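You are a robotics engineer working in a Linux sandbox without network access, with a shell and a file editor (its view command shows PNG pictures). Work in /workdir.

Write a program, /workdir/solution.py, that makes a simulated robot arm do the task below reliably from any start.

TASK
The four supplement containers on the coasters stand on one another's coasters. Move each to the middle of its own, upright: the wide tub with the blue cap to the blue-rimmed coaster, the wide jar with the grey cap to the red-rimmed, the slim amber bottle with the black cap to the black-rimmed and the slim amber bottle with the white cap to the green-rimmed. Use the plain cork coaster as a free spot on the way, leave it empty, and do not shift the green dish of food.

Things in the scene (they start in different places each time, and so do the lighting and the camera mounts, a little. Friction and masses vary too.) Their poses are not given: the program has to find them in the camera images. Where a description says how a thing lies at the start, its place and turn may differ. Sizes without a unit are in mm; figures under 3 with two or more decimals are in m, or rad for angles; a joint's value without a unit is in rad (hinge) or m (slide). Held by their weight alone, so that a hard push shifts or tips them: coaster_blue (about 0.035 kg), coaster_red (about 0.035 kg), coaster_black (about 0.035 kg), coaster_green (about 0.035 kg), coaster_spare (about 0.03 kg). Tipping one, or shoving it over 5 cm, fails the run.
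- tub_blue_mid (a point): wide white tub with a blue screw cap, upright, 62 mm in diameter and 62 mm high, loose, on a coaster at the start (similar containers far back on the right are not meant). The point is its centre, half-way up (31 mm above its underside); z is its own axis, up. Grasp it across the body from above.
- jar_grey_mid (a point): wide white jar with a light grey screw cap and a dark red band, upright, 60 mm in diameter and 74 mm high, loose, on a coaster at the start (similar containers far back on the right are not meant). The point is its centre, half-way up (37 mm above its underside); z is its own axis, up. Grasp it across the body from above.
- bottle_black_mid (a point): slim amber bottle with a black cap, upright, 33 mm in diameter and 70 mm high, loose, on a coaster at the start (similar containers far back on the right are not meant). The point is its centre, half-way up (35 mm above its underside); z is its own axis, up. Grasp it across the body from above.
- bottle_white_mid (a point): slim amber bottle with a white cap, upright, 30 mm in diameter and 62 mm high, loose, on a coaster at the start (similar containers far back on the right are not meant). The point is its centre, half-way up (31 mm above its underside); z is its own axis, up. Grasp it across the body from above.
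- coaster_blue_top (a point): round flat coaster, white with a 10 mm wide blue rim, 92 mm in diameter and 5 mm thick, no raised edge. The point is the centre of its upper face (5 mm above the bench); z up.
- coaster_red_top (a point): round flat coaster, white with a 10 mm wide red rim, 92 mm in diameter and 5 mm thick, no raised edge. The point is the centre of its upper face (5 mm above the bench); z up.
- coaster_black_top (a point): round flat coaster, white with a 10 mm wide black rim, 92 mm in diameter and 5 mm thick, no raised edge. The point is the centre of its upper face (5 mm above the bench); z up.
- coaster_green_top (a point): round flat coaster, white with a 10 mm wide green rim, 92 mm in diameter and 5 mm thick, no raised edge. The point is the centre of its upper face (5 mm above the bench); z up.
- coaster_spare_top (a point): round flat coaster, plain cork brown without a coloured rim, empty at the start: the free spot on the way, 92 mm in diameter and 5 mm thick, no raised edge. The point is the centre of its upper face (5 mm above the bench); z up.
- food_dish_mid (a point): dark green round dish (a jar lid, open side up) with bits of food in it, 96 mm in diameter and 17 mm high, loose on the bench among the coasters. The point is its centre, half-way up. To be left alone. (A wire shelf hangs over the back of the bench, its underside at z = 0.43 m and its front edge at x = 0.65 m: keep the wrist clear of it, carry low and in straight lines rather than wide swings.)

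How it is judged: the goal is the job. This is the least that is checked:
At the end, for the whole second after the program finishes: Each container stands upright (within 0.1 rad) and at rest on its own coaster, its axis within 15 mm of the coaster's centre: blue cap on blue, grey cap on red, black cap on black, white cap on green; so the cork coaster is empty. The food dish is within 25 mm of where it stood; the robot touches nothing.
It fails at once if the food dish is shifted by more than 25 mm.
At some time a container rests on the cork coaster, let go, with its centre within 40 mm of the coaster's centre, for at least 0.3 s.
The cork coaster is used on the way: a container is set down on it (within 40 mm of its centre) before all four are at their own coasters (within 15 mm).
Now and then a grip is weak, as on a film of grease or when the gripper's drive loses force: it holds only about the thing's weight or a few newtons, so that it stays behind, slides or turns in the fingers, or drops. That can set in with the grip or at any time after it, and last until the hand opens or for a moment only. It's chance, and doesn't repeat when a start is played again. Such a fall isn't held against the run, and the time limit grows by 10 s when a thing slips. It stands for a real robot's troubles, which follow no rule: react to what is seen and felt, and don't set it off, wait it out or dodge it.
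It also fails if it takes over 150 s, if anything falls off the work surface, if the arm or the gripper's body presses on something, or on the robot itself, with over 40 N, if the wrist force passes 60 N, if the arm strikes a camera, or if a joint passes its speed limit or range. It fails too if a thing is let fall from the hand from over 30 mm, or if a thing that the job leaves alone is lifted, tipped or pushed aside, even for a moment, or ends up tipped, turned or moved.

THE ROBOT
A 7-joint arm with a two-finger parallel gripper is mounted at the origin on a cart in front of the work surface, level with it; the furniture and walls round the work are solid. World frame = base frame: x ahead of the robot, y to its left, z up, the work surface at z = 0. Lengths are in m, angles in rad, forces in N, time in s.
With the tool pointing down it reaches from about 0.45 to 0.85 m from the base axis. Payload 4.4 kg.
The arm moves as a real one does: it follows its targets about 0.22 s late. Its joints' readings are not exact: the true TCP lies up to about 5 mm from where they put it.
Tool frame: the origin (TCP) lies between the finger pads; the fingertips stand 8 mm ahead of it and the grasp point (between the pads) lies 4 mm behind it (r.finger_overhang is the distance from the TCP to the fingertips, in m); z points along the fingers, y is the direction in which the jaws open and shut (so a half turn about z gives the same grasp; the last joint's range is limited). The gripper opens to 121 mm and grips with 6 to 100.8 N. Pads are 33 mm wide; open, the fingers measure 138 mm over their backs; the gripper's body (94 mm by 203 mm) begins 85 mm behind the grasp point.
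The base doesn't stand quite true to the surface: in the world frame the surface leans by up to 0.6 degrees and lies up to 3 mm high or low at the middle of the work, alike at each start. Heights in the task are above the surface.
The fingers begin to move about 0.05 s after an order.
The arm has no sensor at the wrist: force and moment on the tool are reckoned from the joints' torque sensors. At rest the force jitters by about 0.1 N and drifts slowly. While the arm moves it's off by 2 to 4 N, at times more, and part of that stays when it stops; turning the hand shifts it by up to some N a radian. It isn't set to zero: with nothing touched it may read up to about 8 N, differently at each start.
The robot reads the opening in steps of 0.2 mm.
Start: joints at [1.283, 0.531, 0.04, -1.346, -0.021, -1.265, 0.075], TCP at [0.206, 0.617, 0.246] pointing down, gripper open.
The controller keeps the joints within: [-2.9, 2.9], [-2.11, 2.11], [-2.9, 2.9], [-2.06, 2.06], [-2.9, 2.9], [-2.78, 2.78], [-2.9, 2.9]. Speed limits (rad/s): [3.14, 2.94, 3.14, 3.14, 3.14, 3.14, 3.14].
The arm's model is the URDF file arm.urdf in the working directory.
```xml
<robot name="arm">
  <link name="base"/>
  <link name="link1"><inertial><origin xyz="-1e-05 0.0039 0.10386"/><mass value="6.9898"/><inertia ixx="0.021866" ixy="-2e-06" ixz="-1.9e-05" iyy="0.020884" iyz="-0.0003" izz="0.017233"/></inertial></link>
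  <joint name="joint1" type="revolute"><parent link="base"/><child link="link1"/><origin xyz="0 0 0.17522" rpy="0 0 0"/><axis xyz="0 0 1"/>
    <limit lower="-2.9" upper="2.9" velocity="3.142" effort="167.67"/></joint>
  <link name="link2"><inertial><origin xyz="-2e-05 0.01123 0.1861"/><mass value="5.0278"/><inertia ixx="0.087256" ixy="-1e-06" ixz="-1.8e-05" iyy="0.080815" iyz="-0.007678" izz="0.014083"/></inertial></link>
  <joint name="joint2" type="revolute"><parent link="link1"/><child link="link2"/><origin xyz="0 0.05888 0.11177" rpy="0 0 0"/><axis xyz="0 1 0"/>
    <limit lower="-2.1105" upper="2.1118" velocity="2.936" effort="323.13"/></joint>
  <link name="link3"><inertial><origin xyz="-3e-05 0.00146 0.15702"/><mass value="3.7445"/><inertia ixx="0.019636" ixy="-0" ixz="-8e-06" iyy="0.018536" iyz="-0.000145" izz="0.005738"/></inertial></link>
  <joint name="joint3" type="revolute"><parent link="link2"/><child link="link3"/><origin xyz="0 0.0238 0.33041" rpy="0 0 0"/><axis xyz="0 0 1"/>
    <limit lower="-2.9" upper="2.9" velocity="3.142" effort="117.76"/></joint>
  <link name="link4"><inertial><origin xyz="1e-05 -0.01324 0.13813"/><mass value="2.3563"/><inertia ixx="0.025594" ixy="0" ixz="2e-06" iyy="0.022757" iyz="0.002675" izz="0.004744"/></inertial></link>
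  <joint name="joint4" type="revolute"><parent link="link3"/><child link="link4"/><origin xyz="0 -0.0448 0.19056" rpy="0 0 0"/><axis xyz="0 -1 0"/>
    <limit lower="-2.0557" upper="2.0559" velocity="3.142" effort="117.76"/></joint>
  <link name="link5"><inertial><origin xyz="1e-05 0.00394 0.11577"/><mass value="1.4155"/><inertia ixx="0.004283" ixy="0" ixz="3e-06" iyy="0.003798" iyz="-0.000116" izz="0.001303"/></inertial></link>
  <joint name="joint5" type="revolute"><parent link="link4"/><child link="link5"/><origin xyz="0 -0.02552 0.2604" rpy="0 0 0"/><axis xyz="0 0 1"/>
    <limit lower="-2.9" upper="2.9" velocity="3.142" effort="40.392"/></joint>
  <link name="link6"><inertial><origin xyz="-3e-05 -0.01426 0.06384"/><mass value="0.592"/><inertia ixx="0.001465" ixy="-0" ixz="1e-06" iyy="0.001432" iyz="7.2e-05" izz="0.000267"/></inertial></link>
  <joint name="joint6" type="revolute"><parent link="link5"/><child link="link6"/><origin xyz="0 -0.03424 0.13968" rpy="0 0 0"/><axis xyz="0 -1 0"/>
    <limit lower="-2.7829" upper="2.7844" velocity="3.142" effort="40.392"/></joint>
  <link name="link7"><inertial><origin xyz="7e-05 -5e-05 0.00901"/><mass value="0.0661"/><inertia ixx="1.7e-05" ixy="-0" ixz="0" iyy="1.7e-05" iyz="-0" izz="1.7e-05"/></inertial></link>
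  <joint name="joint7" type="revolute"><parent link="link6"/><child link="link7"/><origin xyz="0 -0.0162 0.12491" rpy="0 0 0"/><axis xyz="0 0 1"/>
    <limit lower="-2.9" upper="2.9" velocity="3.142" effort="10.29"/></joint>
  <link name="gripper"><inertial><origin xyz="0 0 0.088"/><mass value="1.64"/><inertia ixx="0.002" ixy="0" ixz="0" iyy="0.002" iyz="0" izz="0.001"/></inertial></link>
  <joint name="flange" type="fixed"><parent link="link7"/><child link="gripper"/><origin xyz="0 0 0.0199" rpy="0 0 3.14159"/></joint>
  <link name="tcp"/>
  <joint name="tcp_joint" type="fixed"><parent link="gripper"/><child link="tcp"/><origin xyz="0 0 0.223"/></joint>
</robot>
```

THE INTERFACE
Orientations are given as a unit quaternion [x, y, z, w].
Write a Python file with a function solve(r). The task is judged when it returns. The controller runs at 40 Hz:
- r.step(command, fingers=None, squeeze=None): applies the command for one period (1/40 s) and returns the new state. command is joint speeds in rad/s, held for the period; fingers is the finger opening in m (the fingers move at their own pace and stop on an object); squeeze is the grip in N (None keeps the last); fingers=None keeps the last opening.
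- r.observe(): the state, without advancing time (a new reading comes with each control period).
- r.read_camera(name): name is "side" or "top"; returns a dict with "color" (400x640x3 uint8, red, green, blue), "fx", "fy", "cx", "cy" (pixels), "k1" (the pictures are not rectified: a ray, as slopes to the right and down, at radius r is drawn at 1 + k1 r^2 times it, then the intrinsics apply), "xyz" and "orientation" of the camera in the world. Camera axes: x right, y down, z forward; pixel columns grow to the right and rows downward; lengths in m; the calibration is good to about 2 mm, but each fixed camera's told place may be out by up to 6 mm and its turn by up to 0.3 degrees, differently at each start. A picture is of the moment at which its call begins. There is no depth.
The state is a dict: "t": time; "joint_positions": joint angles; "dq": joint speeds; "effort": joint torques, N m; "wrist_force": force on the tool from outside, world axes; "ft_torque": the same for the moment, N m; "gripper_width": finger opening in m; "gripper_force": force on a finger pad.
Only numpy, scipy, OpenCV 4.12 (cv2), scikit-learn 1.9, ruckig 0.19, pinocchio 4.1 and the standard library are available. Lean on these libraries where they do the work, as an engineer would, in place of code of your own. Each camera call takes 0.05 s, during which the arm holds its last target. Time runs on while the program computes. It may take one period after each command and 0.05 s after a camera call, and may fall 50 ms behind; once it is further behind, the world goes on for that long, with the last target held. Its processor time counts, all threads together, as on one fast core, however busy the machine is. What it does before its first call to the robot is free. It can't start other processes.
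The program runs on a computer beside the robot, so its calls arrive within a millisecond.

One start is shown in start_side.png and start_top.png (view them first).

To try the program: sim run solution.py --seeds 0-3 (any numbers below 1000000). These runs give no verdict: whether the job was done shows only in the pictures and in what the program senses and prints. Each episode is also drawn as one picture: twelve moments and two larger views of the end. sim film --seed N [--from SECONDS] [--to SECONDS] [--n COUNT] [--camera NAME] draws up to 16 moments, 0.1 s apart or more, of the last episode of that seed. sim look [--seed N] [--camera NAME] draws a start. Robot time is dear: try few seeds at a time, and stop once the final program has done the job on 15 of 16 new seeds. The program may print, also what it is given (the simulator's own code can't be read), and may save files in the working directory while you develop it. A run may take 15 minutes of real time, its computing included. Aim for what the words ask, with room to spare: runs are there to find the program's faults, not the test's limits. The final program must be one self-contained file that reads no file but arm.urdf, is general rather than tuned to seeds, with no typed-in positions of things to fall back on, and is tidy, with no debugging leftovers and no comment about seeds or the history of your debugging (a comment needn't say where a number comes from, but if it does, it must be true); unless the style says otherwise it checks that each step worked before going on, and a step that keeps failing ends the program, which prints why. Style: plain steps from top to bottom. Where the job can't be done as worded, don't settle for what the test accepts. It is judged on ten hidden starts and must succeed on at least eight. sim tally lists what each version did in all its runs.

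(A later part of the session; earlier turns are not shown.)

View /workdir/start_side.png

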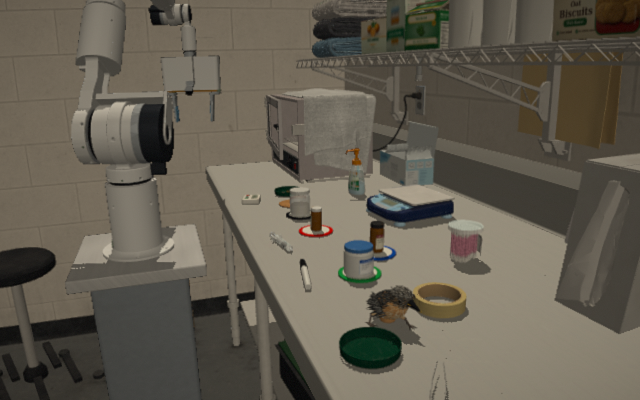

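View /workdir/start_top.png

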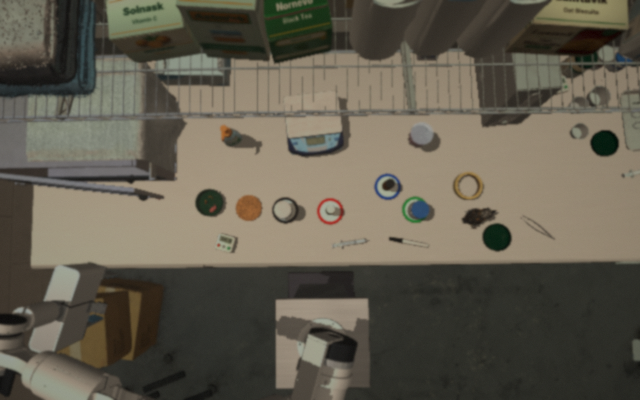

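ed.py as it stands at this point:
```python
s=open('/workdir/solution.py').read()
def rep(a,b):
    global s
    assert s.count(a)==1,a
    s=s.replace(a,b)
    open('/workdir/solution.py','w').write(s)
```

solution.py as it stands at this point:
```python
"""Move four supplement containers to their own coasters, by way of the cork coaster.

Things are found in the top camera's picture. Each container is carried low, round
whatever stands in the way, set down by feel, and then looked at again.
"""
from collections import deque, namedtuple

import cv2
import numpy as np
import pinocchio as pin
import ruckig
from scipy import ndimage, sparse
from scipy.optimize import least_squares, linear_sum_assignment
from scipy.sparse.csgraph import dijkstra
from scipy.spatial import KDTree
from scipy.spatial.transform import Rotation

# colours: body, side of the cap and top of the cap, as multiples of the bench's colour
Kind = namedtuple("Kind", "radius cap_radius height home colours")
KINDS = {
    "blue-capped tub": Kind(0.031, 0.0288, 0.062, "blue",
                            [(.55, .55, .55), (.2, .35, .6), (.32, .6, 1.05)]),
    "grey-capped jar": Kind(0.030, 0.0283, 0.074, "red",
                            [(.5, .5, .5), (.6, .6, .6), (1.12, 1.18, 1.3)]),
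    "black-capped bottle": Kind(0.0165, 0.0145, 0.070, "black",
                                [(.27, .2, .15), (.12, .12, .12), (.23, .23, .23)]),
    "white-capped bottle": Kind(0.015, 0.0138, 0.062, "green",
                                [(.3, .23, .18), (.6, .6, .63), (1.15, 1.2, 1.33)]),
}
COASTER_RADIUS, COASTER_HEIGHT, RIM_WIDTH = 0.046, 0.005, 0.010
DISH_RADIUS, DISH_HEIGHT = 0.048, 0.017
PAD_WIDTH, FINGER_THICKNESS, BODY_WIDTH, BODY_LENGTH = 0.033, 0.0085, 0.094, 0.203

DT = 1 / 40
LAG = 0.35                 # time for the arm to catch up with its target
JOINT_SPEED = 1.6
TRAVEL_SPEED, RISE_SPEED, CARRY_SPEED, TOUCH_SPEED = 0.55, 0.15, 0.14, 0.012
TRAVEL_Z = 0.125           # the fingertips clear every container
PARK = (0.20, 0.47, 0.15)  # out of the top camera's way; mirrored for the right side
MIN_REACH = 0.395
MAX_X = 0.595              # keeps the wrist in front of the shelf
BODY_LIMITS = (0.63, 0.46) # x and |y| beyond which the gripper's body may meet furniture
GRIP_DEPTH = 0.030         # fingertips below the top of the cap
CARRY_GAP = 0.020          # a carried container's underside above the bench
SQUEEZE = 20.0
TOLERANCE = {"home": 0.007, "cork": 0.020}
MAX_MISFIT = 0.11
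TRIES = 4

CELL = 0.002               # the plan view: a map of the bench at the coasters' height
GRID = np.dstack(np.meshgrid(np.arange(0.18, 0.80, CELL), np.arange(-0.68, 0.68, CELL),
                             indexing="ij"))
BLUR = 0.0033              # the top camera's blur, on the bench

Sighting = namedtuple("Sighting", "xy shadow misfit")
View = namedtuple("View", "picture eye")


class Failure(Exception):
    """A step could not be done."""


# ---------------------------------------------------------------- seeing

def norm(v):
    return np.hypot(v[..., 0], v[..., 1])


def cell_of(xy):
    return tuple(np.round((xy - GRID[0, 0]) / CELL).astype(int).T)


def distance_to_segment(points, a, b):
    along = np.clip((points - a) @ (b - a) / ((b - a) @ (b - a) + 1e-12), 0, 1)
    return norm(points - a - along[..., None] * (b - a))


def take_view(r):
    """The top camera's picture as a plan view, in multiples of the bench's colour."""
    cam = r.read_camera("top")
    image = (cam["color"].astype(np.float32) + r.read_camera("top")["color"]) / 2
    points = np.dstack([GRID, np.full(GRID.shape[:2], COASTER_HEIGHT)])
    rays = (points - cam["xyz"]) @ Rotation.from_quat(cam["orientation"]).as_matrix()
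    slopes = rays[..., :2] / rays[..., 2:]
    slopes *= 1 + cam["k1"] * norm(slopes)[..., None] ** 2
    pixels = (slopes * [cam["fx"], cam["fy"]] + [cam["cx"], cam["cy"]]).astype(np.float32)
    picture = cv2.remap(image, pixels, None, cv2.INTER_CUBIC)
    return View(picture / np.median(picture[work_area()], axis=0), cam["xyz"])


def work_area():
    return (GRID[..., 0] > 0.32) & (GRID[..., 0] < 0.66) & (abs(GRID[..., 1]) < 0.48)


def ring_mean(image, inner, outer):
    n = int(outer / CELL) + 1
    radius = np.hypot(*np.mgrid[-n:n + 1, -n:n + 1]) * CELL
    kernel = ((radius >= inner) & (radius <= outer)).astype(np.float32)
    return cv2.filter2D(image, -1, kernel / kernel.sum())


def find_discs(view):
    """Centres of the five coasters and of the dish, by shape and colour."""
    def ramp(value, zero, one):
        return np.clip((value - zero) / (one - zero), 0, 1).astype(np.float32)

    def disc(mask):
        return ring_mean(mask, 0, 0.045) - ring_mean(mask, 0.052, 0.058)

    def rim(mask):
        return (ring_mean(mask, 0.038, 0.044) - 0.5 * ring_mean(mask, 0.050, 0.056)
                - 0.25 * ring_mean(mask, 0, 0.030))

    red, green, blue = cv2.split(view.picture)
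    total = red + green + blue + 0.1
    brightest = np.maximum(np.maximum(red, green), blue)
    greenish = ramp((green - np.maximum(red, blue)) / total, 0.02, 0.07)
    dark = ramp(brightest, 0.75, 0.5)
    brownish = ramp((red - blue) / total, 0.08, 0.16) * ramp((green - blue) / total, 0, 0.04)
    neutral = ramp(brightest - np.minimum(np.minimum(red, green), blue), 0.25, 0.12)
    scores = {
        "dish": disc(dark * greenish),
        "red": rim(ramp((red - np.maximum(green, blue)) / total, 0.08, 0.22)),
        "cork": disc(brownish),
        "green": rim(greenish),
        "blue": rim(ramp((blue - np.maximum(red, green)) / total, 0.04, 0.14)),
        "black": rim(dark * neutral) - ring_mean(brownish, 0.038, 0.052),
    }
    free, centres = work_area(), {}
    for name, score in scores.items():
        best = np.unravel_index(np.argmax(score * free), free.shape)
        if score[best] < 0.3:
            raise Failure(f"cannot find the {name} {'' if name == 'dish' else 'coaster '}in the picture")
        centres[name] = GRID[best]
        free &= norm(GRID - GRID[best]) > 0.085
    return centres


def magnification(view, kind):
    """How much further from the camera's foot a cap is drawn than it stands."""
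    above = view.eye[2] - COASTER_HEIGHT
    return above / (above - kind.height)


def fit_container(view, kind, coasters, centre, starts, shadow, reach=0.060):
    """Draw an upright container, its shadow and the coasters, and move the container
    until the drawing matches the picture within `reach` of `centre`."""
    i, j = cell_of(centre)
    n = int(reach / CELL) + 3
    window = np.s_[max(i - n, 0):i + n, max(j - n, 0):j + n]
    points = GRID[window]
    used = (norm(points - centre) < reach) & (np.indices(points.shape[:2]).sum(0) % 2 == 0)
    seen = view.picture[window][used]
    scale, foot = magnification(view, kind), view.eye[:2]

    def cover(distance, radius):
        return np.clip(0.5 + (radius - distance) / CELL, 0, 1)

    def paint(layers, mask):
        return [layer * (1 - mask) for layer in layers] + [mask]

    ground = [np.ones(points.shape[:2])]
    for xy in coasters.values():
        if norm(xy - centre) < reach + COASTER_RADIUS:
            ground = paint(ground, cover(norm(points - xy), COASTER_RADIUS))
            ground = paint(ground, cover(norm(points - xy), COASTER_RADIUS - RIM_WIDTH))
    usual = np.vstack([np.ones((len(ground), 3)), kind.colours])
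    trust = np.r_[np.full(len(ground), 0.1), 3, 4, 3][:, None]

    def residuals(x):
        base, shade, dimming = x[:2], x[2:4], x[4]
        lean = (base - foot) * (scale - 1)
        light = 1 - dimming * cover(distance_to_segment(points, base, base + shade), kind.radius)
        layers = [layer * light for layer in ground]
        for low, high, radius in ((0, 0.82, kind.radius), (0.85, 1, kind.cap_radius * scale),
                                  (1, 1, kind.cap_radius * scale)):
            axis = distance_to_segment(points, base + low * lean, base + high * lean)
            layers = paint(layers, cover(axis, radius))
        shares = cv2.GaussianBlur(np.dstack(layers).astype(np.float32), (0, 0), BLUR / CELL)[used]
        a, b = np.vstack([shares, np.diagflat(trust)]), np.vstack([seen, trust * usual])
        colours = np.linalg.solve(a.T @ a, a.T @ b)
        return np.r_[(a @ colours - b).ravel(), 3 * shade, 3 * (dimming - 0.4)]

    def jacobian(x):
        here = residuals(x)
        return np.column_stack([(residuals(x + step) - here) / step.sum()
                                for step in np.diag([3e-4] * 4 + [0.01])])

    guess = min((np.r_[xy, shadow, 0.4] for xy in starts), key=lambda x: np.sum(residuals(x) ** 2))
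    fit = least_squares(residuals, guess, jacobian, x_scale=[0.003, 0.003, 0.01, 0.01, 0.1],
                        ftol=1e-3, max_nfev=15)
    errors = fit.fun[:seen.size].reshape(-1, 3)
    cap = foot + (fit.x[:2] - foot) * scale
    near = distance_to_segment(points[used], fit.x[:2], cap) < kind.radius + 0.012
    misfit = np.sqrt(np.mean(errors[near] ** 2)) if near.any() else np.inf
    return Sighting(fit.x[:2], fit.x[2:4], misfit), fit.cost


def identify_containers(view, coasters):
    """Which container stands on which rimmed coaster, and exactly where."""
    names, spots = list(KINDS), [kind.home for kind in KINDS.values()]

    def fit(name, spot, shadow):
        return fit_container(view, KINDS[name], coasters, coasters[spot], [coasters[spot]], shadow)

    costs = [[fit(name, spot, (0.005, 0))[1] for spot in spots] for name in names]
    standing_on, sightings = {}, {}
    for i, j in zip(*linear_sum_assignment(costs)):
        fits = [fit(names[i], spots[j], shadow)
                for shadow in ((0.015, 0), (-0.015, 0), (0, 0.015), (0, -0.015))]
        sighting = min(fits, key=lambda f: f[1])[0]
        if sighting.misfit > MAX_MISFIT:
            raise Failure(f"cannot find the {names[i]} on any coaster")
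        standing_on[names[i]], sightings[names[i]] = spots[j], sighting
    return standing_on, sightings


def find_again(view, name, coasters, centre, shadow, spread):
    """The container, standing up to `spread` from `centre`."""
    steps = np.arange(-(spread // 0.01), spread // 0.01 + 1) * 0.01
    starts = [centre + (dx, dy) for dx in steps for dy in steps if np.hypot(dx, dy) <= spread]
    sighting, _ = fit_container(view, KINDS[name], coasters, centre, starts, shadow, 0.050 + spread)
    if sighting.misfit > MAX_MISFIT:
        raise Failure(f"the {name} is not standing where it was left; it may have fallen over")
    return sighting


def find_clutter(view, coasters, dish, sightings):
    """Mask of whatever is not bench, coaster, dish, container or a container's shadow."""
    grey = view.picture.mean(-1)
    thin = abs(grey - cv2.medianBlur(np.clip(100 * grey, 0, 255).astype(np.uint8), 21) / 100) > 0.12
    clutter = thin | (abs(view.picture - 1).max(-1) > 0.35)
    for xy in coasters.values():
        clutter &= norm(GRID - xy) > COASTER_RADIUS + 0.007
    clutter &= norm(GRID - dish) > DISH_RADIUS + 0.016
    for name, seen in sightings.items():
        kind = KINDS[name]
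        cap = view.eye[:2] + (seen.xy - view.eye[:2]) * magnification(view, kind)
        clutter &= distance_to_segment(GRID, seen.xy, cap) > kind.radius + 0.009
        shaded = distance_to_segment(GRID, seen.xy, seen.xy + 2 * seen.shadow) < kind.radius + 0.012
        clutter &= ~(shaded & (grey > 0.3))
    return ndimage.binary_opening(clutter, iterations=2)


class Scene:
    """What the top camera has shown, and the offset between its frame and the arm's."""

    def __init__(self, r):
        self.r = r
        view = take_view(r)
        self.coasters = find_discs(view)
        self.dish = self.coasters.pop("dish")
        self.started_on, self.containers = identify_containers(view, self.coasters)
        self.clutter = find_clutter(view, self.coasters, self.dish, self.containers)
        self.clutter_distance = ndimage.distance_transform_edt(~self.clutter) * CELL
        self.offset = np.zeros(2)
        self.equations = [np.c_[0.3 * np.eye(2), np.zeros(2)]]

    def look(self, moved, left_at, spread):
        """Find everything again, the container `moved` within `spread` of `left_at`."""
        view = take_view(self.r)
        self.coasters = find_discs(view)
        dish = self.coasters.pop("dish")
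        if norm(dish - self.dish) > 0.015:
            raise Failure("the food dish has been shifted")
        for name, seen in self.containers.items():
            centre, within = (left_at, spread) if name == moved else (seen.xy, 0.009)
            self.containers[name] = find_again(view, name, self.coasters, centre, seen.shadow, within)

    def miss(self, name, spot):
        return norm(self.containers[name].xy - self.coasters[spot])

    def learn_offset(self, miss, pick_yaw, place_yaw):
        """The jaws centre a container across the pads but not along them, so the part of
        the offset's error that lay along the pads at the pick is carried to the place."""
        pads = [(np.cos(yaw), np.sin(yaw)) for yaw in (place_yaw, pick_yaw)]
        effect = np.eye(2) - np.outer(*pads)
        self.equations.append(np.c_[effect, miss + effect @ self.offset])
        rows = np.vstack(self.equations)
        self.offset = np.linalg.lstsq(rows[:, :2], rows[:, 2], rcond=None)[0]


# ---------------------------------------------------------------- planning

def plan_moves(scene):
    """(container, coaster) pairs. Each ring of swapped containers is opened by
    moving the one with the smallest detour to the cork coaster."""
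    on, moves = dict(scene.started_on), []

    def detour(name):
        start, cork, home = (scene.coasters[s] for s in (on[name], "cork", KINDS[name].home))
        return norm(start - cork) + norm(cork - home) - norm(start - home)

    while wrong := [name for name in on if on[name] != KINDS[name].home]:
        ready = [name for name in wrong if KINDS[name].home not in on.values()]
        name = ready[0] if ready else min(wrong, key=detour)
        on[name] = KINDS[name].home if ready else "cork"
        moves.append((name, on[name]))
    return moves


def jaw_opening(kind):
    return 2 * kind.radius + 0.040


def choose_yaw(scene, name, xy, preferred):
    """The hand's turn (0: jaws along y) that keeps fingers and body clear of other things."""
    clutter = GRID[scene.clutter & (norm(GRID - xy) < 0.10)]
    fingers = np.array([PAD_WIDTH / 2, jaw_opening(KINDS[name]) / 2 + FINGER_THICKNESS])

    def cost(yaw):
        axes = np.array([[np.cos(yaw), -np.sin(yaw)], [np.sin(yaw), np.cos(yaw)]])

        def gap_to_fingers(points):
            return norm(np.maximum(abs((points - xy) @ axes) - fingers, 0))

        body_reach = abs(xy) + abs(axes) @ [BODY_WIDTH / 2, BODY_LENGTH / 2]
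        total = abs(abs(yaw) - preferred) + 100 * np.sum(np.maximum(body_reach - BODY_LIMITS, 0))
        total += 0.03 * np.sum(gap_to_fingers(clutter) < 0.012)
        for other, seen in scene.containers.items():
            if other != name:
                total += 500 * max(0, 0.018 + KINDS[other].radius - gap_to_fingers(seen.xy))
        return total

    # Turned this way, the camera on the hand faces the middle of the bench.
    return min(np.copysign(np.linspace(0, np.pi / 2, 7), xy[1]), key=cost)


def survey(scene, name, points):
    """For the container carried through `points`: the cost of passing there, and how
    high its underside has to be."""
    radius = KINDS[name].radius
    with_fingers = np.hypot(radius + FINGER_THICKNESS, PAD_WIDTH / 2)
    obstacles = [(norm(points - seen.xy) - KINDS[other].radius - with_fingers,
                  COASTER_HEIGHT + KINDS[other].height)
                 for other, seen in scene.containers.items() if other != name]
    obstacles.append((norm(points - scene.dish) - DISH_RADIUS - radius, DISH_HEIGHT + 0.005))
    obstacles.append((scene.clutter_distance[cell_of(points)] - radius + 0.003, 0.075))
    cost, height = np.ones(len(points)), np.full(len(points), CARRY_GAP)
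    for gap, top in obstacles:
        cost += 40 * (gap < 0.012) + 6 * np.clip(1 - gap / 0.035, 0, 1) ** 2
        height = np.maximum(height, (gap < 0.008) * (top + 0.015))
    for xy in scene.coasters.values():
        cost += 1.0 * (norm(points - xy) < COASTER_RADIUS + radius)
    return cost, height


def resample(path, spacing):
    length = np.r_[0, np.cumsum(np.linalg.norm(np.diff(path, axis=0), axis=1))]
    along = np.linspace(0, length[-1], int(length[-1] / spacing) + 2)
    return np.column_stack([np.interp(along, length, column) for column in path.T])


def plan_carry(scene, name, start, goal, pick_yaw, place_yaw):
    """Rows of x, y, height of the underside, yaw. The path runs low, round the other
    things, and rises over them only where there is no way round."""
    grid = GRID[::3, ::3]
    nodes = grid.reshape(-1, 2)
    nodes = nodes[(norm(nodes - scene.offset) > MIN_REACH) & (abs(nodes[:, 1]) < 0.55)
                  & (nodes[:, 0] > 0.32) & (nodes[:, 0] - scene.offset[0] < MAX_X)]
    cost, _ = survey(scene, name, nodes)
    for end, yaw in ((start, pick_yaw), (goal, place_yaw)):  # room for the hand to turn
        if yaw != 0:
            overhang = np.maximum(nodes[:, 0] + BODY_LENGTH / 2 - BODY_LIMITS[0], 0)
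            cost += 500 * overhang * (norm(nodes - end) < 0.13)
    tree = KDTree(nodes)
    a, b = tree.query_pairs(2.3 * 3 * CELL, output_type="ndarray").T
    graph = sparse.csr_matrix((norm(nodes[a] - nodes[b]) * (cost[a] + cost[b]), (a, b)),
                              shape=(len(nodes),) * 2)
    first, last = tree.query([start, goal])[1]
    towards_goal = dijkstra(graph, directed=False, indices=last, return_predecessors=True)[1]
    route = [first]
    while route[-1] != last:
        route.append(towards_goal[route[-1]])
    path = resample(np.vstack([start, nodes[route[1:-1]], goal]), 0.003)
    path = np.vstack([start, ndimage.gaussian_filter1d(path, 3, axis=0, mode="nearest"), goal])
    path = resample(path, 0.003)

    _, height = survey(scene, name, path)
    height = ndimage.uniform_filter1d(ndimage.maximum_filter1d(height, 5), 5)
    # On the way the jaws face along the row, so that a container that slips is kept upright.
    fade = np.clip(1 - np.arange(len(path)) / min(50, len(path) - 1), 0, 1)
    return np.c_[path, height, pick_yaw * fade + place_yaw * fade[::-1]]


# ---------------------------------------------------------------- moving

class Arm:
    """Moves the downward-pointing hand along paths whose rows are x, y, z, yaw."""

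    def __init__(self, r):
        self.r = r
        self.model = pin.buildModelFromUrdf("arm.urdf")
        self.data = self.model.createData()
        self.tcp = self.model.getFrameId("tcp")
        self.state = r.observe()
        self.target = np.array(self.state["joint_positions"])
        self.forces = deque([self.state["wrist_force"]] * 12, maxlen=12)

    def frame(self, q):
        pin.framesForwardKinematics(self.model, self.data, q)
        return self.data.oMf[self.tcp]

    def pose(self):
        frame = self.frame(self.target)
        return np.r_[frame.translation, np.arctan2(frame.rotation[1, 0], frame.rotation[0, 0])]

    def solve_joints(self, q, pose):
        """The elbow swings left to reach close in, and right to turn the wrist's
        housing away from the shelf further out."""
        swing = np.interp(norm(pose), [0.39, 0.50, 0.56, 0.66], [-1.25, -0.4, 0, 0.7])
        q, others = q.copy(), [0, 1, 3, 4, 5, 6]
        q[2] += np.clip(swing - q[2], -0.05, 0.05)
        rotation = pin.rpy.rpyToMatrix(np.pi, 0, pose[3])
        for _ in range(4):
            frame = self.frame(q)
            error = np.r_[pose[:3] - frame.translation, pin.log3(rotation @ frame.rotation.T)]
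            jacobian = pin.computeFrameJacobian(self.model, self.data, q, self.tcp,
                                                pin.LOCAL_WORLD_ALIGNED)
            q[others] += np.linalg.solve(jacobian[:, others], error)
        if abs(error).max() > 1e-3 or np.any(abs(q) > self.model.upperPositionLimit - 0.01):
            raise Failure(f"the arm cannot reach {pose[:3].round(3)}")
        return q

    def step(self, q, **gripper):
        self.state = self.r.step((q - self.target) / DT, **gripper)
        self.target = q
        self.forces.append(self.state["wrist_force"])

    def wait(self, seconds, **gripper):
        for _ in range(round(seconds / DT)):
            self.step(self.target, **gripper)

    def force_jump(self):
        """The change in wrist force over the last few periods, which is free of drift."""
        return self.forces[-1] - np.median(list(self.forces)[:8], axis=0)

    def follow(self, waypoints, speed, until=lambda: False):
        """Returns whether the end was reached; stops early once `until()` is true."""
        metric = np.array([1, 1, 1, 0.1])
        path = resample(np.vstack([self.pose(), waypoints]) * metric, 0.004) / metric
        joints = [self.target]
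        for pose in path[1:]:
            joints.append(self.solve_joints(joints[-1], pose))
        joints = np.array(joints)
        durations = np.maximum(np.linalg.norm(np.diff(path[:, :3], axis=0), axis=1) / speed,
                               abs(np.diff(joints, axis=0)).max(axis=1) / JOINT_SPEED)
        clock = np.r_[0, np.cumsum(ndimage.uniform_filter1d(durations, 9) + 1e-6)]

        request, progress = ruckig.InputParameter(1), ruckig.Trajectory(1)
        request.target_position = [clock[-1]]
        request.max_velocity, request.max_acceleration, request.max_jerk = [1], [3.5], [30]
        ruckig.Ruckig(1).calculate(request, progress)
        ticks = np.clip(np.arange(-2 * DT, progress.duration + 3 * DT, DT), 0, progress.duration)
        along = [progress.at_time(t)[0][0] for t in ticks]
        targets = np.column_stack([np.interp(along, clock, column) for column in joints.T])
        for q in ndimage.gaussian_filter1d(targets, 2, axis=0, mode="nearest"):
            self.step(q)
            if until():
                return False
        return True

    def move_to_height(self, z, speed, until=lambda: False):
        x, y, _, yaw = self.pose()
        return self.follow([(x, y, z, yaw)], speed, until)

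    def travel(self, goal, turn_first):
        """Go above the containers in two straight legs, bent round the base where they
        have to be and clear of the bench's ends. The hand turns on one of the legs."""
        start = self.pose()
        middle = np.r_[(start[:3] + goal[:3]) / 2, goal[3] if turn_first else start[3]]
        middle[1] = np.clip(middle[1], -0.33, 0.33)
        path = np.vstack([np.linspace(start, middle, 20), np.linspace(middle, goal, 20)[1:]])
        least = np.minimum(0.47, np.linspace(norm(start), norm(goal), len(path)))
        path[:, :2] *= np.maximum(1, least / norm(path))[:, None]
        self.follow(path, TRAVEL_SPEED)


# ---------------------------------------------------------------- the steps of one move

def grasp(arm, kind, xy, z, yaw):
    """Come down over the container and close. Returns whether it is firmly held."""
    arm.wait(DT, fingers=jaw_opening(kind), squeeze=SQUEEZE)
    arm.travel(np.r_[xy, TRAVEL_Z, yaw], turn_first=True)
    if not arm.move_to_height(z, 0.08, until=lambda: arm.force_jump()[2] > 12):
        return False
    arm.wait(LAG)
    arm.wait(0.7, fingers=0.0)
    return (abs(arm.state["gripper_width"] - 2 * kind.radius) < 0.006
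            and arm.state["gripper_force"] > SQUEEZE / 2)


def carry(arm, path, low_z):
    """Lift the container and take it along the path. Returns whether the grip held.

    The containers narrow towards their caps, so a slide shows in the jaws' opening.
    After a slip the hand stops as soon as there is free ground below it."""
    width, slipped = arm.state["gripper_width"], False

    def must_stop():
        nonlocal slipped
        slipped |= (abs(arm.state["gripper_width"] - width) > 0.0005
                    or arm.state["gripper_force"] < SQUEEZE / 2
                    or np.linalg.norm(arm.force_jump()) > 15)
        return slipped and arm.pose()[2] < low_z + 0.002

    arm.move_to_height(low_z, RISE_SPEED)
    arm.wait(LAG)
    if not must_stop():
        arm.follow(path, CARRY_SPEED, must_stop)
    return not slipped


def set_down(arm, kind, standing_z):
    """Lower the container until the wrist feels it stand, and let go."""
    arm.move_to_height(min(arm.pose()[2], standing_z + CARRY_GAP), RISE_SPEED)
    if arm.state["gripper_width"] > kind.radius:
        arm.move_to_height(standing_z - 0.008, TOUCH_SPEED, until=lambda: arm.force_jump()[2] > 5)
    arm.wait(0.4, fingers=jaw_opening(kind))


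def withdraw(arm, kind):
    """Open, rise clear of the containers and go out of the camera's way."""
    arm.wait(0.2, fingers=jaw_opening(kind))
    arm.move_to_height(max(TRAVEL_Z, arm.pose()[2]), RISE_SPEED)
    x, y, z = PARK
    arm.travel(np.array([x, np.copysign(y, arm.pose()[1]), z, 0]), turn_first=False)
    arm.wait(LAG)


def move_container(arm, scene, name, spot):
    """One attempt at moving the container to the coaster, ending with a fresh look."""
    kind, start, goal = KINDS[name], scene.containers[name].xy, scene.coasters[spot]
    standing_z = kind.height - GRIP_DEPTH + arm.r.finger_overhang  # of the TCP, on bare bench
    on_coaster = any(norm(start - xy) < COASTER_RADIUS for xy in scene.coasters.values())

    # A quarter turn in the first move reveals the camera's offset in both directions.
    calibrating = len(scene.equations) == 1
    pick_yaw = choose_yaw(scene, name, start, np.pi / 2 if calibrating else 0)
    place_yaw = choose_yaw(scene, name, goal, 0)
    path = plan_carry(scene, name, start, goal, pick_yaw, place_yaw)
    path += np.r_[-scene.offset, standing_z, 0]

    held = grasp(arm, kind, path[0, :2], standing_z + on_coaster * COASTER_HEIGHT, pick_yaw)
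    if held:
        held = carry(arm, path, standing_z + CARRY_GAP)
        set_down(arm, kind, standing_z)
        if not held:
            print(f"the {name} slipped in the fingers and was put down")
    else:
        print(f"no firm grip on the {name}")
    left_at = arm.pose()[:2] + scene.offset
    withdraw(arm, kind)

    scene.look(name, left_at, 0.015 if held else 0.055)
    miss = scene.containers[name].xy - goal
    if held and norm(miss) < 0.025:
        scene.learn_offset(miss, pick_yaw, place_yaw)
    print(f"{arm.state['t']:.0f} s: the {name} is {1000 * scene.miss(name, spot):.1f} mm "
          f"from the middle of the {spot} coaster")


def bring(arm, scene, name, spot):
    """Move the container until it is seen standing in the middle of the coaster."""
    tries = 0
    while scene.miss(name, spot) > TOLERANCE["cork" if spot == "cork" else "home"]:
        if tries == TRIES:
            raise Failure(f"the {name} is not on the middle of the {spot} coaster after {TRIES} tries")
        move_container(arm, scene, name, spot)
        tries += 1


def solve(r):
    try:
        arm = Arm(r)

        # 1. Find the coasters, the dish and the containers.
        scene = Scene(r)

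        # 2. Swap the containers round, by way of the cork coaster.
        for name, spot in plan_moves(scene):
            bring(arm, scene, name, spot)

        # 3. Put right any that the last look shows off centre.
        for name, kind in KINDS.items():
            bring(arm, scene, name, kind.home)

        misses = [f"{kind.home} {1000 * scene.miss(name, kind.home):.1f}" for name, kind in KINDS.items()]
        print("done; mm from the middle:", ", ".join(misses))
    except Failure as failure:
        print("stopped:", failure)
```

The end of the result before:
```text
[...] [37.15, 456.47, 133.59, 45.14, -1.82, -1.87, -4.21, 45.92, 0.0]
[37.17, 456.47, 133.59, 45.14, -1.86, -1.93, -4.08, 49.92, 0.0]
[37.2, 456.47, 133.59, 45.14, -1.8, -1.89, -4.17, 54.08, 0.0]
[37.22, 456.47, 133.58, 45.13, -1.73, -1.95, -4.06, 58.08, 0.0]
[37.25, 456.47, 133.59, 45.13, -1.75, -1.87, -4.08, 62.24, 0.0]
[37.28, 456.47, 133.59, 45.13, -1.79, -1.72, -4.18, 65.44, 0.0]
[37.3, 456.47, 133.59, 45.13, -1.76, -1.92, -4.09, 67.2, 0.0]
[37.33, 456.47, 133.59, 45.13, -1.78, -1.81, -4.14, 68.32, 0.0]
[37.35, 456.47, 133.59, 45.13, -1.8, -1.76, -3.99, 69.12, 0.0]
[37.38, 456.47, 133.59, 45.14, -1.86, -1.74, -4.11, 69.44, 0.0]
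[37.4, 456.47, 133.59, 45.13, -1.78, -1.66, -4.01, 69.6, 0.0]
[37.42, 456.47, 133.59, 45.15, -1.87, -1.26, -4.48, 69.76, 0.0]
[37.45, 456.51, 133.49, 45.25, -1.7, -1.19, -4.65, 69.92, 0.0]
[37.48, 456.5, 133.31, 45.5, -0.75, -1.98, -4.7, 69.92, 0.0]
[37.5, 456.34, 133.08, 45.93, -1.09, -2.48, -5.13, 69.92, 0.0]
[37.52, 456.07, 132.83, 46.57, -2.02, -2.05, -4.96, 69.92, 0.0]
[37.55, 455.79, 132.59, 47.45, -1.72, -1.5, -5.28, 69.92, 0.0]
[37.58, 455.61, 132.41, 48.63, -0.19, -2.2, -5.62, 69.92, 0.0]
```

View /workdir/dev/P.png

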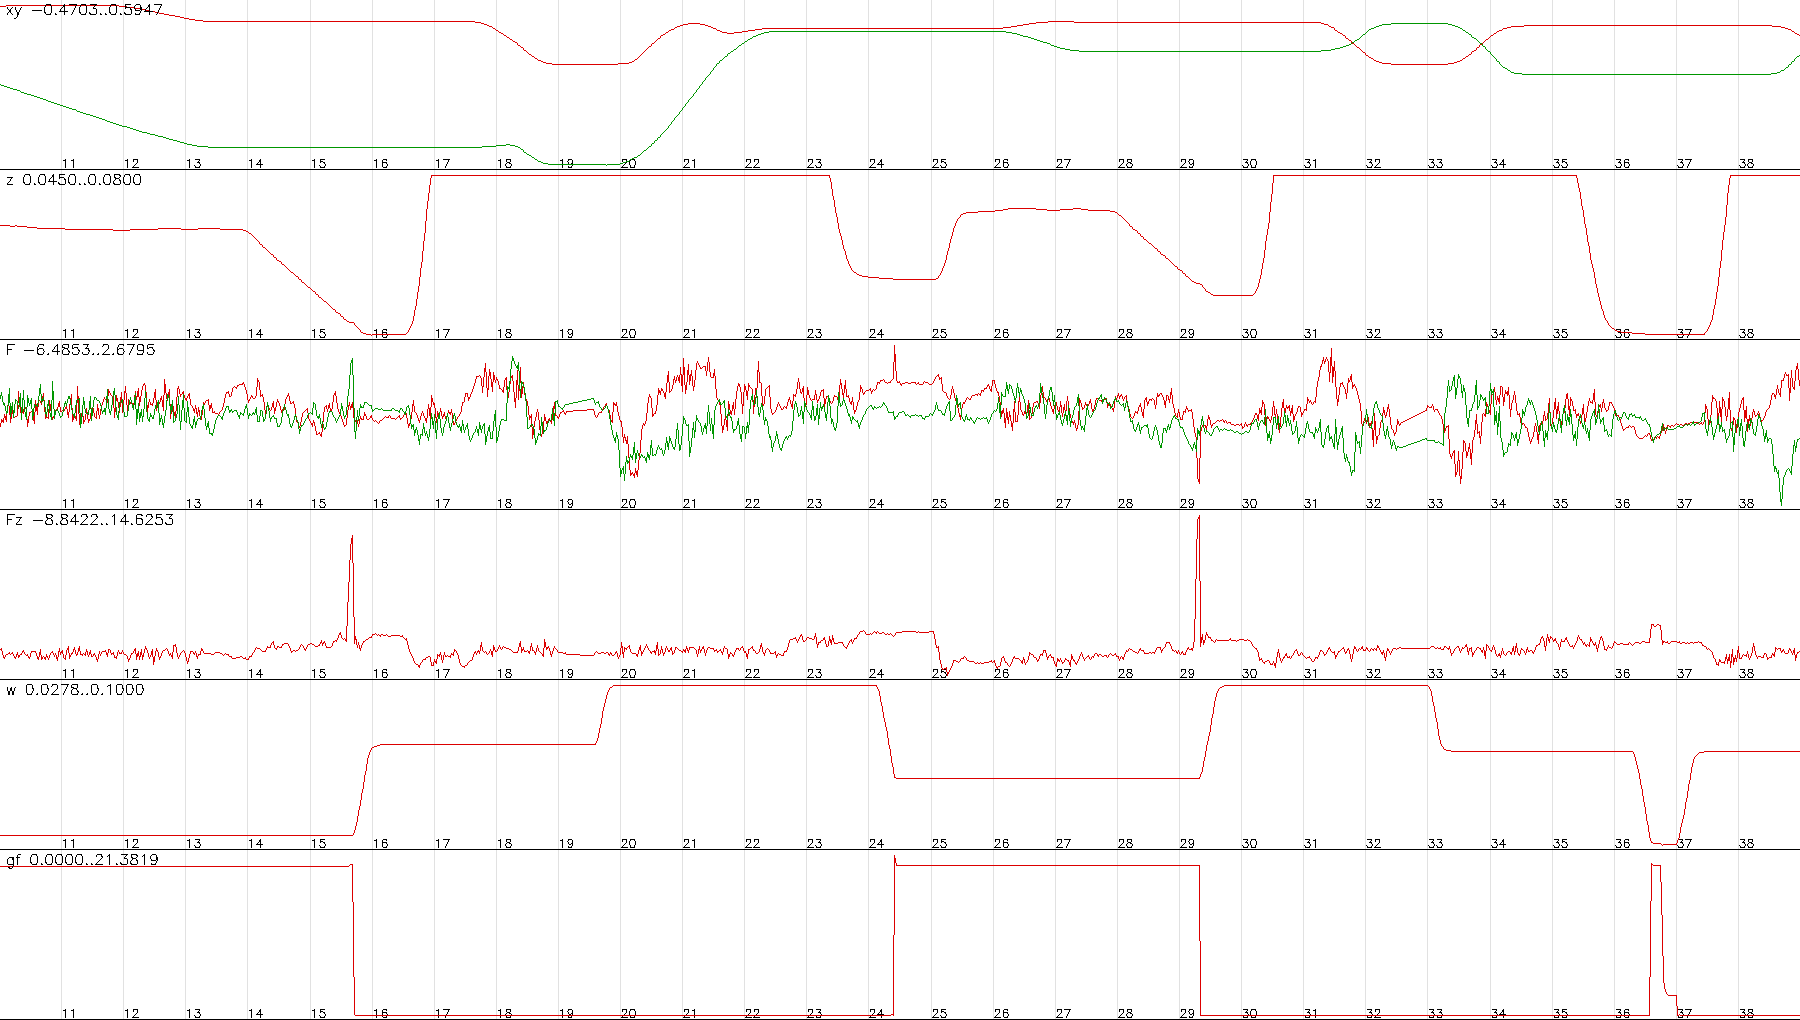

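```bash
cd /workdir; python - <<'E'
from ed import rep
rep('''        self.offset = np.zeros(2)
        self.equations = [np.c_[0.3 * np.eye(2), np.zeros(2)]]
''','''        self.landings = []
''')
rep('''    def learn_offset(self, miss, pick_yaw, place_yaw):
        """The jaws centre a container across the pads but not along them, so the part of
        the offset's error that lay along the pads at the pick is carried to the place."""
        pads = [(np.cos(yaw), np.sin(yaw)) for yaw in (place_yaw, pick_yaw)]
        effect = np.eye(2) - np.outer(*pads)
        self.equations.append(np.c_[effect, miss + effect @ self.offset])
        rows = np.vstack(self.equations)
        self.offset = np.linalg.lstsq(rows[:, :2], rows[:, 2], rcond=None)[0]
''','''    def note_landing(self, goal, miss, offset, pick_yaw, place_yaw):
        """Each landing gives two equations for the offset. The jaws centre a container across
        the pads but not along them, so the error along the pads is carried to the goal."""
        pads = [(np.cos(yaw), np.sin(yaw)) for yaw in (place_yaw, pick_yaw)]
        effect = np.eye(2) - np.outer(*pads)
        self.landings.append((goal, np.c_[effect, miss + effect @ offset]))

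    def offset_near(self, xy):
        """Camera position minus arm position, going mostly by the landings nearby."""
        rows = np.vstack([np.c_[0.3 * np.eye(2), np.zeros(2)]]
                         + [(0.7 + 1.5 * np.exp(-norm(xy - goal) / 0.12)) * equations
                            for goal, equations in self.landings])
        return np.linalg.lstsq(rows[:, :2], rows[:, 2], rcond=None)[0]
''')
rep("def plan_carry(scene, name, start, goal, pick_yaw, place_yaw):","def plan_carry(scene, name, start, goal, offset, pick_yaw, place_yaw):")
rep('''    grid = GRID[::3, ::3]
    nodes = grid.reshape(-1, 2)
    nodes = nodes[(norm(nodes - scene.offset) > MIN_REACH) & (abs(nodes[:, 1]) < 0.55)
                  & (nodes[:, 0] > 0.32) & (nodes[:, 0] - scene.offset[0] < MAX_X)]
''','''    nodes = GRID[::3, ::3][work_area()[::3, ::3]]
    nodes = nodes[(norm(nodes - offset) > MIN_REACH) & (nodes[:, 0] - offset[0] < MAX_X)]
''')
rep('''    calibrating = len(scene.equations) == 1
    pick_yaw = choose_yaw(scene, name, start, np.pi / 2 if calibrating else 0)
''','''    pick_yaw = choose_yaw(scene, name, start, 0 if scene.landings else np.pi / 2)
''')
rep('''    path = plan_carry(scene, name, start, goal, pick_yaw, place_yaw)
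    path += np.r_[-scene.offset, standing_z, 0]''','''    offset = scene.offset_near(goal)
    path = plan_carry(scene, name, start, goal, offset, pick_yaw, place_yaw)
    path += np.r_[-offset, standing_z, 0]''')
rep("arm.pose()[:2] + scene.offset","arm.pose()[:2] + offset")
rep("scene.learn_offset(miss, pick_yaw, place_yaw)","scene.note_landing(goal, miss, offset, pick_yaw, place_yaw)")
rep("- width) > 0.0005","- width) > 0.0003")
rep("arm.move_to_height(z, 0.08,","arm.move_to_height(z, 0.10,")
E
sed -i 's/(self.offset\*1e3)/(self.offset_near(l)*1e3)/' harness.txt
cat solution.py harness.txt > logged.py; sim run logged.py --seeds 4-11 | grep -v drawn
```

```text
seed 4: ran (88.33 s, 3.91 s of it while the program computed)
  peaks (forces smoothed over 0.04 s; joint_speed as a share of its limit): {'wrist_N': 17.69, 'joint_speed': 0.51}
  printed:
        carry t=6.6-9.4 w0 60.2 dw 0.0..0.0 gf>=20.0 zmax 0
        down at -3.9
        off [0. 0.] land [-4.8  2.8] misfit [0.045, 0.054, 0.038, 0.038]
    15 s: the blue-capped tub is 5.6 mm from the middle of the cork coaster
        carry t=19.2-24.3 w0 31.8 dw 0.0..0.0 gf>=20.0 zmax 0
        down at 1.2
        off [-2.   2.7] land [1.2 1.5] misfit [0.031, 0.054, 0.042, 0.038]
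    29 s: the black-capped bottle is 1.9 mm from the middle of the black coaster
        carry t=34.0-37.8 w0 60.2 dw 0.0..0.0 gf>=20.0 zmax 0
        down at -4.8
        off [-1.4  3.3] land [-1.1 -0.1] misfit [0.036, 0.055, 0.043, 0.038]
    43 s: the blue-capped tub is 1.1 mm from the middle of the blue coaster
        carry t=48.8-53.5 w0 59.0 dw 0.0..0.0 gf>=20.0 zmax 0
        down at -6.0
        off [-1.8  3. ] land [-3.2 -0.3] misfit [0.036, 0.046, 0.043, 0.038]
    59 s: the grey-capped jar is 3.2 mm from the middle of the cork coaster
        carry t=64.4-66.9 w0 29.0 dw 0.0..0.0 gf>=20.0 zmax 0
        down at -1.8
        off [-2.6  3.4] land [0.1 2.5] misfit [0.036, 0.033, 0.042, 0.053]
    73 s: the white-capped bottle is 2.5 mm from the middle of the green coaster
        carry t=77.5-81.7 w0 58.9 dw 0.0..0.0 gf>=20.0 zmax 0
        down at 0.3
        off [-3.4  3.7] land [0.5 1.7] misfit [0.036, 0.035, 0.042, 0.053]
    87 s: the grey-capped jar is 1.8 mm from the middle of the red coaster
    done; mm from the middle: blue 1.2, red 1.8, black 1.9, green 2.5
    dev/r_219304818.pkl
seed 5: ran (72.78 s, 3.77 s of it while the program computed)
  peaks (forces smoothed over 0.04 s; joint_speed as a share of its limit): {'wrist_N': 18.94, 'joint_speed': 0.51}
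  printed:
        carry t=6.9-11.2 w0 60.2 dw 0.0..0.0 gf>=20.0 zmax 0
        down at 0.0
        off [0. 0.] land [2.1 2.5] misfit [0.032, 0.051, 0.046, 0.034]
    17 s: the blue-capped tub is 5.0 mm from the middle of the cork coaster
        carry t=21.9-24.2 w0 31.2 dw 0.0..0.0 gf>=20.0 zmax 0
        down at -1.5
        off [ 1.9 -0. ] land [0.2 3.2] misfit [0.032, 0.051, 0.042, 0.034]
    30 s: the black-capped bottle is 3.2 mm from the middle of the black coaster
        carry t=34.2-36.6 w0 58.1 dw 0.0..0.0 gf>=20.0 zmax 0
        down at -1.5
        off [1.8 3. ] land [ 0.4 -2.9] misfit [0.033, 0.043, 0.043, 0.034]
    42 s: the grey-capped jar is 2.9 mm from the middle of the red coaster
        carry t=46.8-51.8 w0 28.0 dw 0.0..0.0 gf>=19.9 zmax 0
        down at -5.7
        off [1.8 1.1] land [-0.4 -0.4] misfit [0.032, 0.043, 0.042, 0.047]
    57 s: the white-capped bottle is 0.6 mm from the middle of the green coaster
        carry t=62.9-65.8 w0 60.3 dw 0.0..0.0 gf>=20.0 zmax 0
        down at -4.2
        off [1.9 1.7] land [-1.9  1.5] misfit [0.027, 0.043, 0.043, 0.047]
    71 s: the blue-capped tub is 2.5 mm from the middle of the blue coaster
    done; mm from the middle: blue 2.5, red 2.9, black 3.2, green 0.6
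    dev/r_219287937.pkl
seed 6: ran (71.96 s, 3.66 s of it while the program computed)
  peaks (forces smoothed over 0.04 s; joint_speed as a share of its limit): {'wrist_N': 18.71, 'joint_speed': 0.51}
  printed:
        carry t=6.7-10.6 w0 31.4 dw 0.0..0.0 gf>=20.0 zmax 0
        down at -5.4
        off [0. 0.] land [ 1.5 -0.4] misfit [0.037, 0.043, 0.024, 0.039]
    16 s: the black-capped bottle is 1.6 mm from the middle of the cork coaster
        carry t=20.6-23.5 w0 60.6 dw 0.0..0.0 gf>=20.0 zmax 0
        down at -1.2
        off [ 1.  -0.4] land [0.5 1. ] misfit [0.036, 0.042, 0.024, 0.039]
    30 s: the blue-capped tub is 3.0 mm from the middle of the blue coaster
        carry t=34.9-39.9 w0 28.8 dw 0.0..0.0 gf>=20.0 zmax 0
        down at 1.5
        off [ 1.  -0.1] land [-1.1  3. ] misfit [0.037, 0.042, 0.024, 0.031]
    45 s: the white-capped bottle is 3.1 mm from the middle of the green coaster
        carry t=49.6-52.4 w0 58.1 dw 0.0..0.0 gf>=20.0 zmax 0
        down at -4.2
        off [1.8 0.9] land [ 0. -4.] misfit [0.036, 0.025, 0.024, 0.031]
    58 s: the grey-capped jar is 4.0 mm from the middle of the red coaster
        carry t=62.2-64.7 w0 31.2 dw 0.0..0.0 gf>=20.0 zmax 0
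        down at -3.9
        off [ 0.8 -0.5] land [ 0.5 -2.2] misfit [0.037, 0.025, 0.031, 0.031]
    70 s: the black-capped bottle is 2.2 mm from the middle of the black coaster
    done; mm from the middle: blue 3.0, red 4.0, black 2.2, green 3.1
    dev/r_219288006.pkl
seed 7: ran (100.0 s, 4.33 s of it while the program computed)
  peaks (forces smoothed over 0.04 s; joint_speed as a share of its limit): {'wrist_N': 17.82, 'joint_speed': 0.51}
  printed:
        carry t=7.8-10.6 w0 28.3 dw 0.0..0.0 gf>=20.0 zmax 0
        down at -1.2
        off [0. 0.] land [ 6.6 -0.5] misfit [0.028, 0.04, 0.069, 0.033]
    16 s: the white-capped bottle is 6.6 mm from the middle of the cork coaster
        carry t=20.6-27.2 w0 60.8 dw 0.0..0.0 gf>=20.0 zmax 0
        down at -7.2
        off [ 6.1 -0.1] land [ 3.1 -0.8] misfit [0.04, 0.039, 0.069, 0.033]
    33 s: the blue-capped tub is 4.2 mm from the middle of the blue coaster
        carry t=38.4-41.3 w0 31.5 dw 0.0..0.0 gf>=20.0 zmax 0
        down at -4.2
        off [ 5.8 -0.2] land [-8.4  2.7] misfit [0.04, 0.039, 0.064, 0.033]
    47 s: the black-capped bottle is 8.9 mm from the middle of the black coaster
        carry t=50.6-52.0 w0 31.4 dw 0.0..0.0 gf>=20.0 zmax 0
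        down at -2.7
        off [0.5 2.6] land [-0.1  0.3] misfit [0.04, 0.039, 0.066, 0.033]
    57 s: the black-capped bottle is 0.3 mm from the middle of the black coaster
        carry t=61.5-65.6 w0 58.1 dw 0.0..0.0 gf>=20.0 zmax 0
        down at 0.0
        off [1.4 2.4] land [1.2 0.7] misfit [0.04, 0.055, 0.066, 0.033]
    72 s: the grey-capped jar is 4.2 mm from the middle of the red coaster
        carry t=76.9-77.8 w0 28.5 dw -1.0..0.0 gf>=5.3 zmax 0
        down at -13.0
    the white-capped bottle slipped in the fingers and was put down
        off [3.8 1.4] land [ 2.3 -2.8] misfit [0.04, 0.057, 0.066, 0.034]
    84 s: the white-capped bottle is 309.8 mm from the middle of the green coaster
        carry t=88.8-92.6 w0 27.7 dw 0.0..0.0 gf>=16.2 zmax 0
        down at -5.1
        off [1.5 2.6] land [-1.6 -0.4] misfit [0.04, 0.057, 0.066, 0.039]
    98 s: the white-capped bottle is 1.6 mm from the middle of the green coaster
    done; mm from the middle: blue 4.2, red 4.2, black 0.2, green 1.6
    dev/r_219334269.pkl
seed 8: ran (89.63 s, 3.82 s of it while the program computed)
  peaks (forces smoothed over 0.04 s; joint_speed as a share of its limit): {'wrist_N': 18.84, 'joint_speed': 0.51}
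  printed:
        carry t=7.6-11.1 w0 60.0 dw 0.0..0.0 gf>=20.0 zmax 0
        down at -0.3
        off [0. 0.] land [ 0.9 -0.3] misfit [0.036, 0.042, 0.043, 0.055]
    16 s: the blue-capped tub is 1.0 mm from the middle of the cork coaster
        carry t=21.8-28.1 w0 32.2 dw 0.0..0.0 gf>=19.9 zmax 0
        down at -7.8
        off [ 1.  -0.2] land [-2.6 -2.5] misfit [0.036, 0.042, 0.061, 0.055]
    34 s: the black-capped bottle is 3.6 mm from the middle of the black coaster
        carry t=38.3-42.8 w0 60.0 dw 0.0..0.0 gf>=20.0 zmax 0
        down at 0.6
        off [-0.1 -0.1] land [2.3 1. ] misfit [0.036, 0.042, 0.061, 0.055]
    49 s: the blue-capped tub is 2.5 mm from the middle of the blue coaster
        carry t=53.6-56.0 w0 57.9 dw 0.0..0.0 gf>=20.0 zmax 0
        down at -1.5
        off [0.6 0. ] land [-0.7 -0.4] misfit [0.036, 0.037, 0.061, 0.055]
    61 s: the grey-capped jar is 0.8 mm from the middle of the cork coaster
        carry t=65.6-69.8 w0 28.0 dw 0.0..0.0 gf>=19.8 zmax 0
        down at -5.7
        off [-0.1 -0.2] land [ 0.4 -2.1] misfit [0.036, 0.037, 0.06, 0.048]
    75 s: the white-capped bottle is 2.1 mm from the middle of the green coaster
        carry t=79.9-83.0 w0 57.9 dw 0.0..0.0 gf>=20.0 zmax 0
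        down at -0.9
        off [ 0.3 -0.1] land [-0.3  3. ] misfit [0.036, 0.049, 0.061, 0.048]
    88 s: the grey-capped jar is 5.0 mm from the middle of the red coaster
    done; mm from the middle: blue 2.5, red 5.0, black 3.6, green 2.1
    dev/r_219372304.pkl
seed 9: ran (91.09 s, 3.84 s of it while the program computed)
  peaks (forces smoothed over 0.04 s; joint_speed as a share of its limit): {'wrist_N': 16.35, 'joint_speed': 0.51}
  printed:
        carry t=6.7-11.8 w0 60.3 dw 0.0..0.0 gf>=20.0 zmax 0
        down at -6.6
        off [0. 0.] land [3.3 1.9] misfit [0.033, 0.037, 0.05, 0.036]
    17 s: the blue-capped tub is 3.8 mm from the middle of the cork coaster
        carry t=22.1-28.6 w0 28.2 dw 0.0..0.0 gf>=20.0 zmax 0
        down at 2.7
        off [3.8 1.1] land [4.3 5.5] misfit [0.033, 0.037, 0.049, 0.048]
    33 s: the white-capped bottle is 7.0 mm from the middle of the green coaster
        carry t=38.5-41.0 w0 60.2 dw 0.0..0.0 gf>=20.0 zmax 0
        down at -3.6
        off [6.1 3. ] land [3.7 3.4] misfit [0.042, 0.036, 0.049, 0.048]
    47 s: the blue-capped tub is 4.0 mm from the middle of the blue coaster
        carry t=51.1-53.8 w0 57.1 dw 0.0..0.0 gf>=20.0 zmax 0
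        down at -4.2
        off [7.6 3.4] land [-0.3 -1.4] misfit [0.042, 0.029, 0.049, 0.047]
    59 s: the grey-capped jar is 1.4 mm from the middle of the cork coaster
        carry t=64.3-68.9 w0 32.2 dw 0.0..0.0 gf>=20.0 zmax 0
        down at -6.0
        off [7.7 3.5] land [ 0.8 -1.1] misfit [0.042, 0.029, 0.049, 0.048]
    75 s: the black-capped bottle is 1.3 mm from the middle of the black coaster
        carry t=78.6-84.7 w0 57.1 dw 0.0..0.0 gf>=20.0 zmax 0
        down at 2.4
        off [7.3 3.9] land [-0.6  4.3] misfit [0.042, 0.048, 0.049, 0.048]
    89 s: the grey-capped jar is 6.4 mm from the middle of the red coaster
    done; mm from the middle: blue 3.9, red 6.4, black 1.3, green 6.9
    dev/r_219375506.pkl
seed 10: ran (90.65 s, 3.82 s of it while the program computed)
  peaks (forces smoothed over 0.04 s; joint_speed as a share of its limit): {'wrist_N': 17.33, 'joint_speed': 0.51}
  printed:
        carry t=6.5-10.5 w0 58.2 dw 0.0..0.0 gf>=20.0 zmax 0
        down at -5.1
        off [0. 0.] land [-0.5  2.9] misfit [0.034, 0.036, 0.041, 0.042]
    16 s: the grey-capped jar is 4.9 mm from the middle of the cork coaster
        carry t=20.1-25.4 w0 31.2 dw 0.0..0.0 gf>=20.0 zmax 0
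        down at 1.5
        off [1.6 2.4] land [0.2 5.1] misfit [0.034, 0.036, 0.051, 0.042]
    30 s: the black-capped bottle is 5.1 mm from the middle of the black coaster
        carry t=35.1-37.8 w0 58.1 dw 0.0..0.0 gf>=20.0 zmax 0
        down at -4.2
        off [3.2 3.9] land [ 0.3 -0.8] misfit [0.034, 0.041, 0.051, 0.042]
    43 s: the grey-capped jar is 0.8 mm from the middle of the red coaster
        carry t=48.8-54.9 w0 60.6 dw 0.0..0.0 gf>=20.0 zmax 0
        down at -7.5
        off [2.8 3.3] land [-4.4 -1.1] misfit [0.033, 0.042, 0.051, 0.042]
    61 s: the blue-capped tub is 4.5 mm from the middle of the cork coaster
        carry t=65.2-70.1 w0 28.8 dw 0.0..0.0 gf>=20.0 zmax 0
        down at 1.2
        off [1.3 4.1] land [1.7 1.4] misfit [0.032, 0.041, 0.051, 0.057]
    76 s: the white-capped bottle is 2.2 mm from the middle of the green coaster
        carry t=81.2-83.5 w0 60.5 dw 0.0..0.0 gf>=20.0 zmax 0
        down at -1.5
        off [1.1 3.8] land [ 1.5 -0.5] misfit [0.037, 0.041, 0.05, 0.057]
    89 s: the blue-capped tub is 1.6 mm from the middle of the blue coaster
    done; mm from the middle: blue 1.6, red 0.8, black 5.3, green 2.2
    dev/r_219387005.pkl
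seed 11: ran (77.13 s, 3.61 s of it while the program computed)
  peaks (forces smoothed over 0.04 s; joint_speed as a share of its limit): {'wrist_N': 20.49, 'joint_speed': 0.5}
  printed:
        carry t=7.8-10.7 w0 58.7 dw 0.0..0.0 gf>=20.0 zmax 0
        down at -1.2
        off [0. 0.] land [0.4 0.9] misfit [0.064, 0.041, 0.041, 0.048]
    16 s: the grey-capped jar is 1.0 mm from the middle of the cork coaster
        carry t=20.6-27.6 w0 31.4 dw 0.0..0.0 gf>=20.0 zmax 74
        down at -6.9
        off [0.  0.8] land [ 2.3 -3. ] misfit [0.064, 0.041, 0.056, 0.048]
    34 s: the black-capped bottle is 5.6 mm from the middle of the black coaster
        carry t=38.3-41.2 w0 59.7 dw 0.0..0.0 gf>=20.0 zmax 0
        down at -2.1
        off [ 0.  -0.5] land [-2.4  2.6] misfit [0.038, 0.041, 0.056, 0.048]
    46 s: the blue-capped tub is 5.2 mm from the middle of the blue coaster
        carry t=50.5-54.1 w0 28.6 dw 0.0..0.0 gf>=20.0 zmax 0
        down at -4.5
        off [0.  0.7] land [ 2.  -0.3] misfit [0.038, 0.041, 0.055, 0.038]
    60 s: the white-capped bottle is 2.0 mm from the middle of the green coaster
        carry t=64.7-70.5 w0 58.7 dw 0.0..0.0 gf>=20.0 zmax 0
        down at 1.5
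        off [0.  0.7] land [-2.8  4.5] misfit [0.038, 0.031, 0.045, 0.037]
    75 s: the grey-capped jar is 5.3 mm from the middle of the red coaster
    done; mm from the middle: blue 5.1, red 5.3, black 3.8, green 2.0
    dev/r_219403681.pkl
8 run
```

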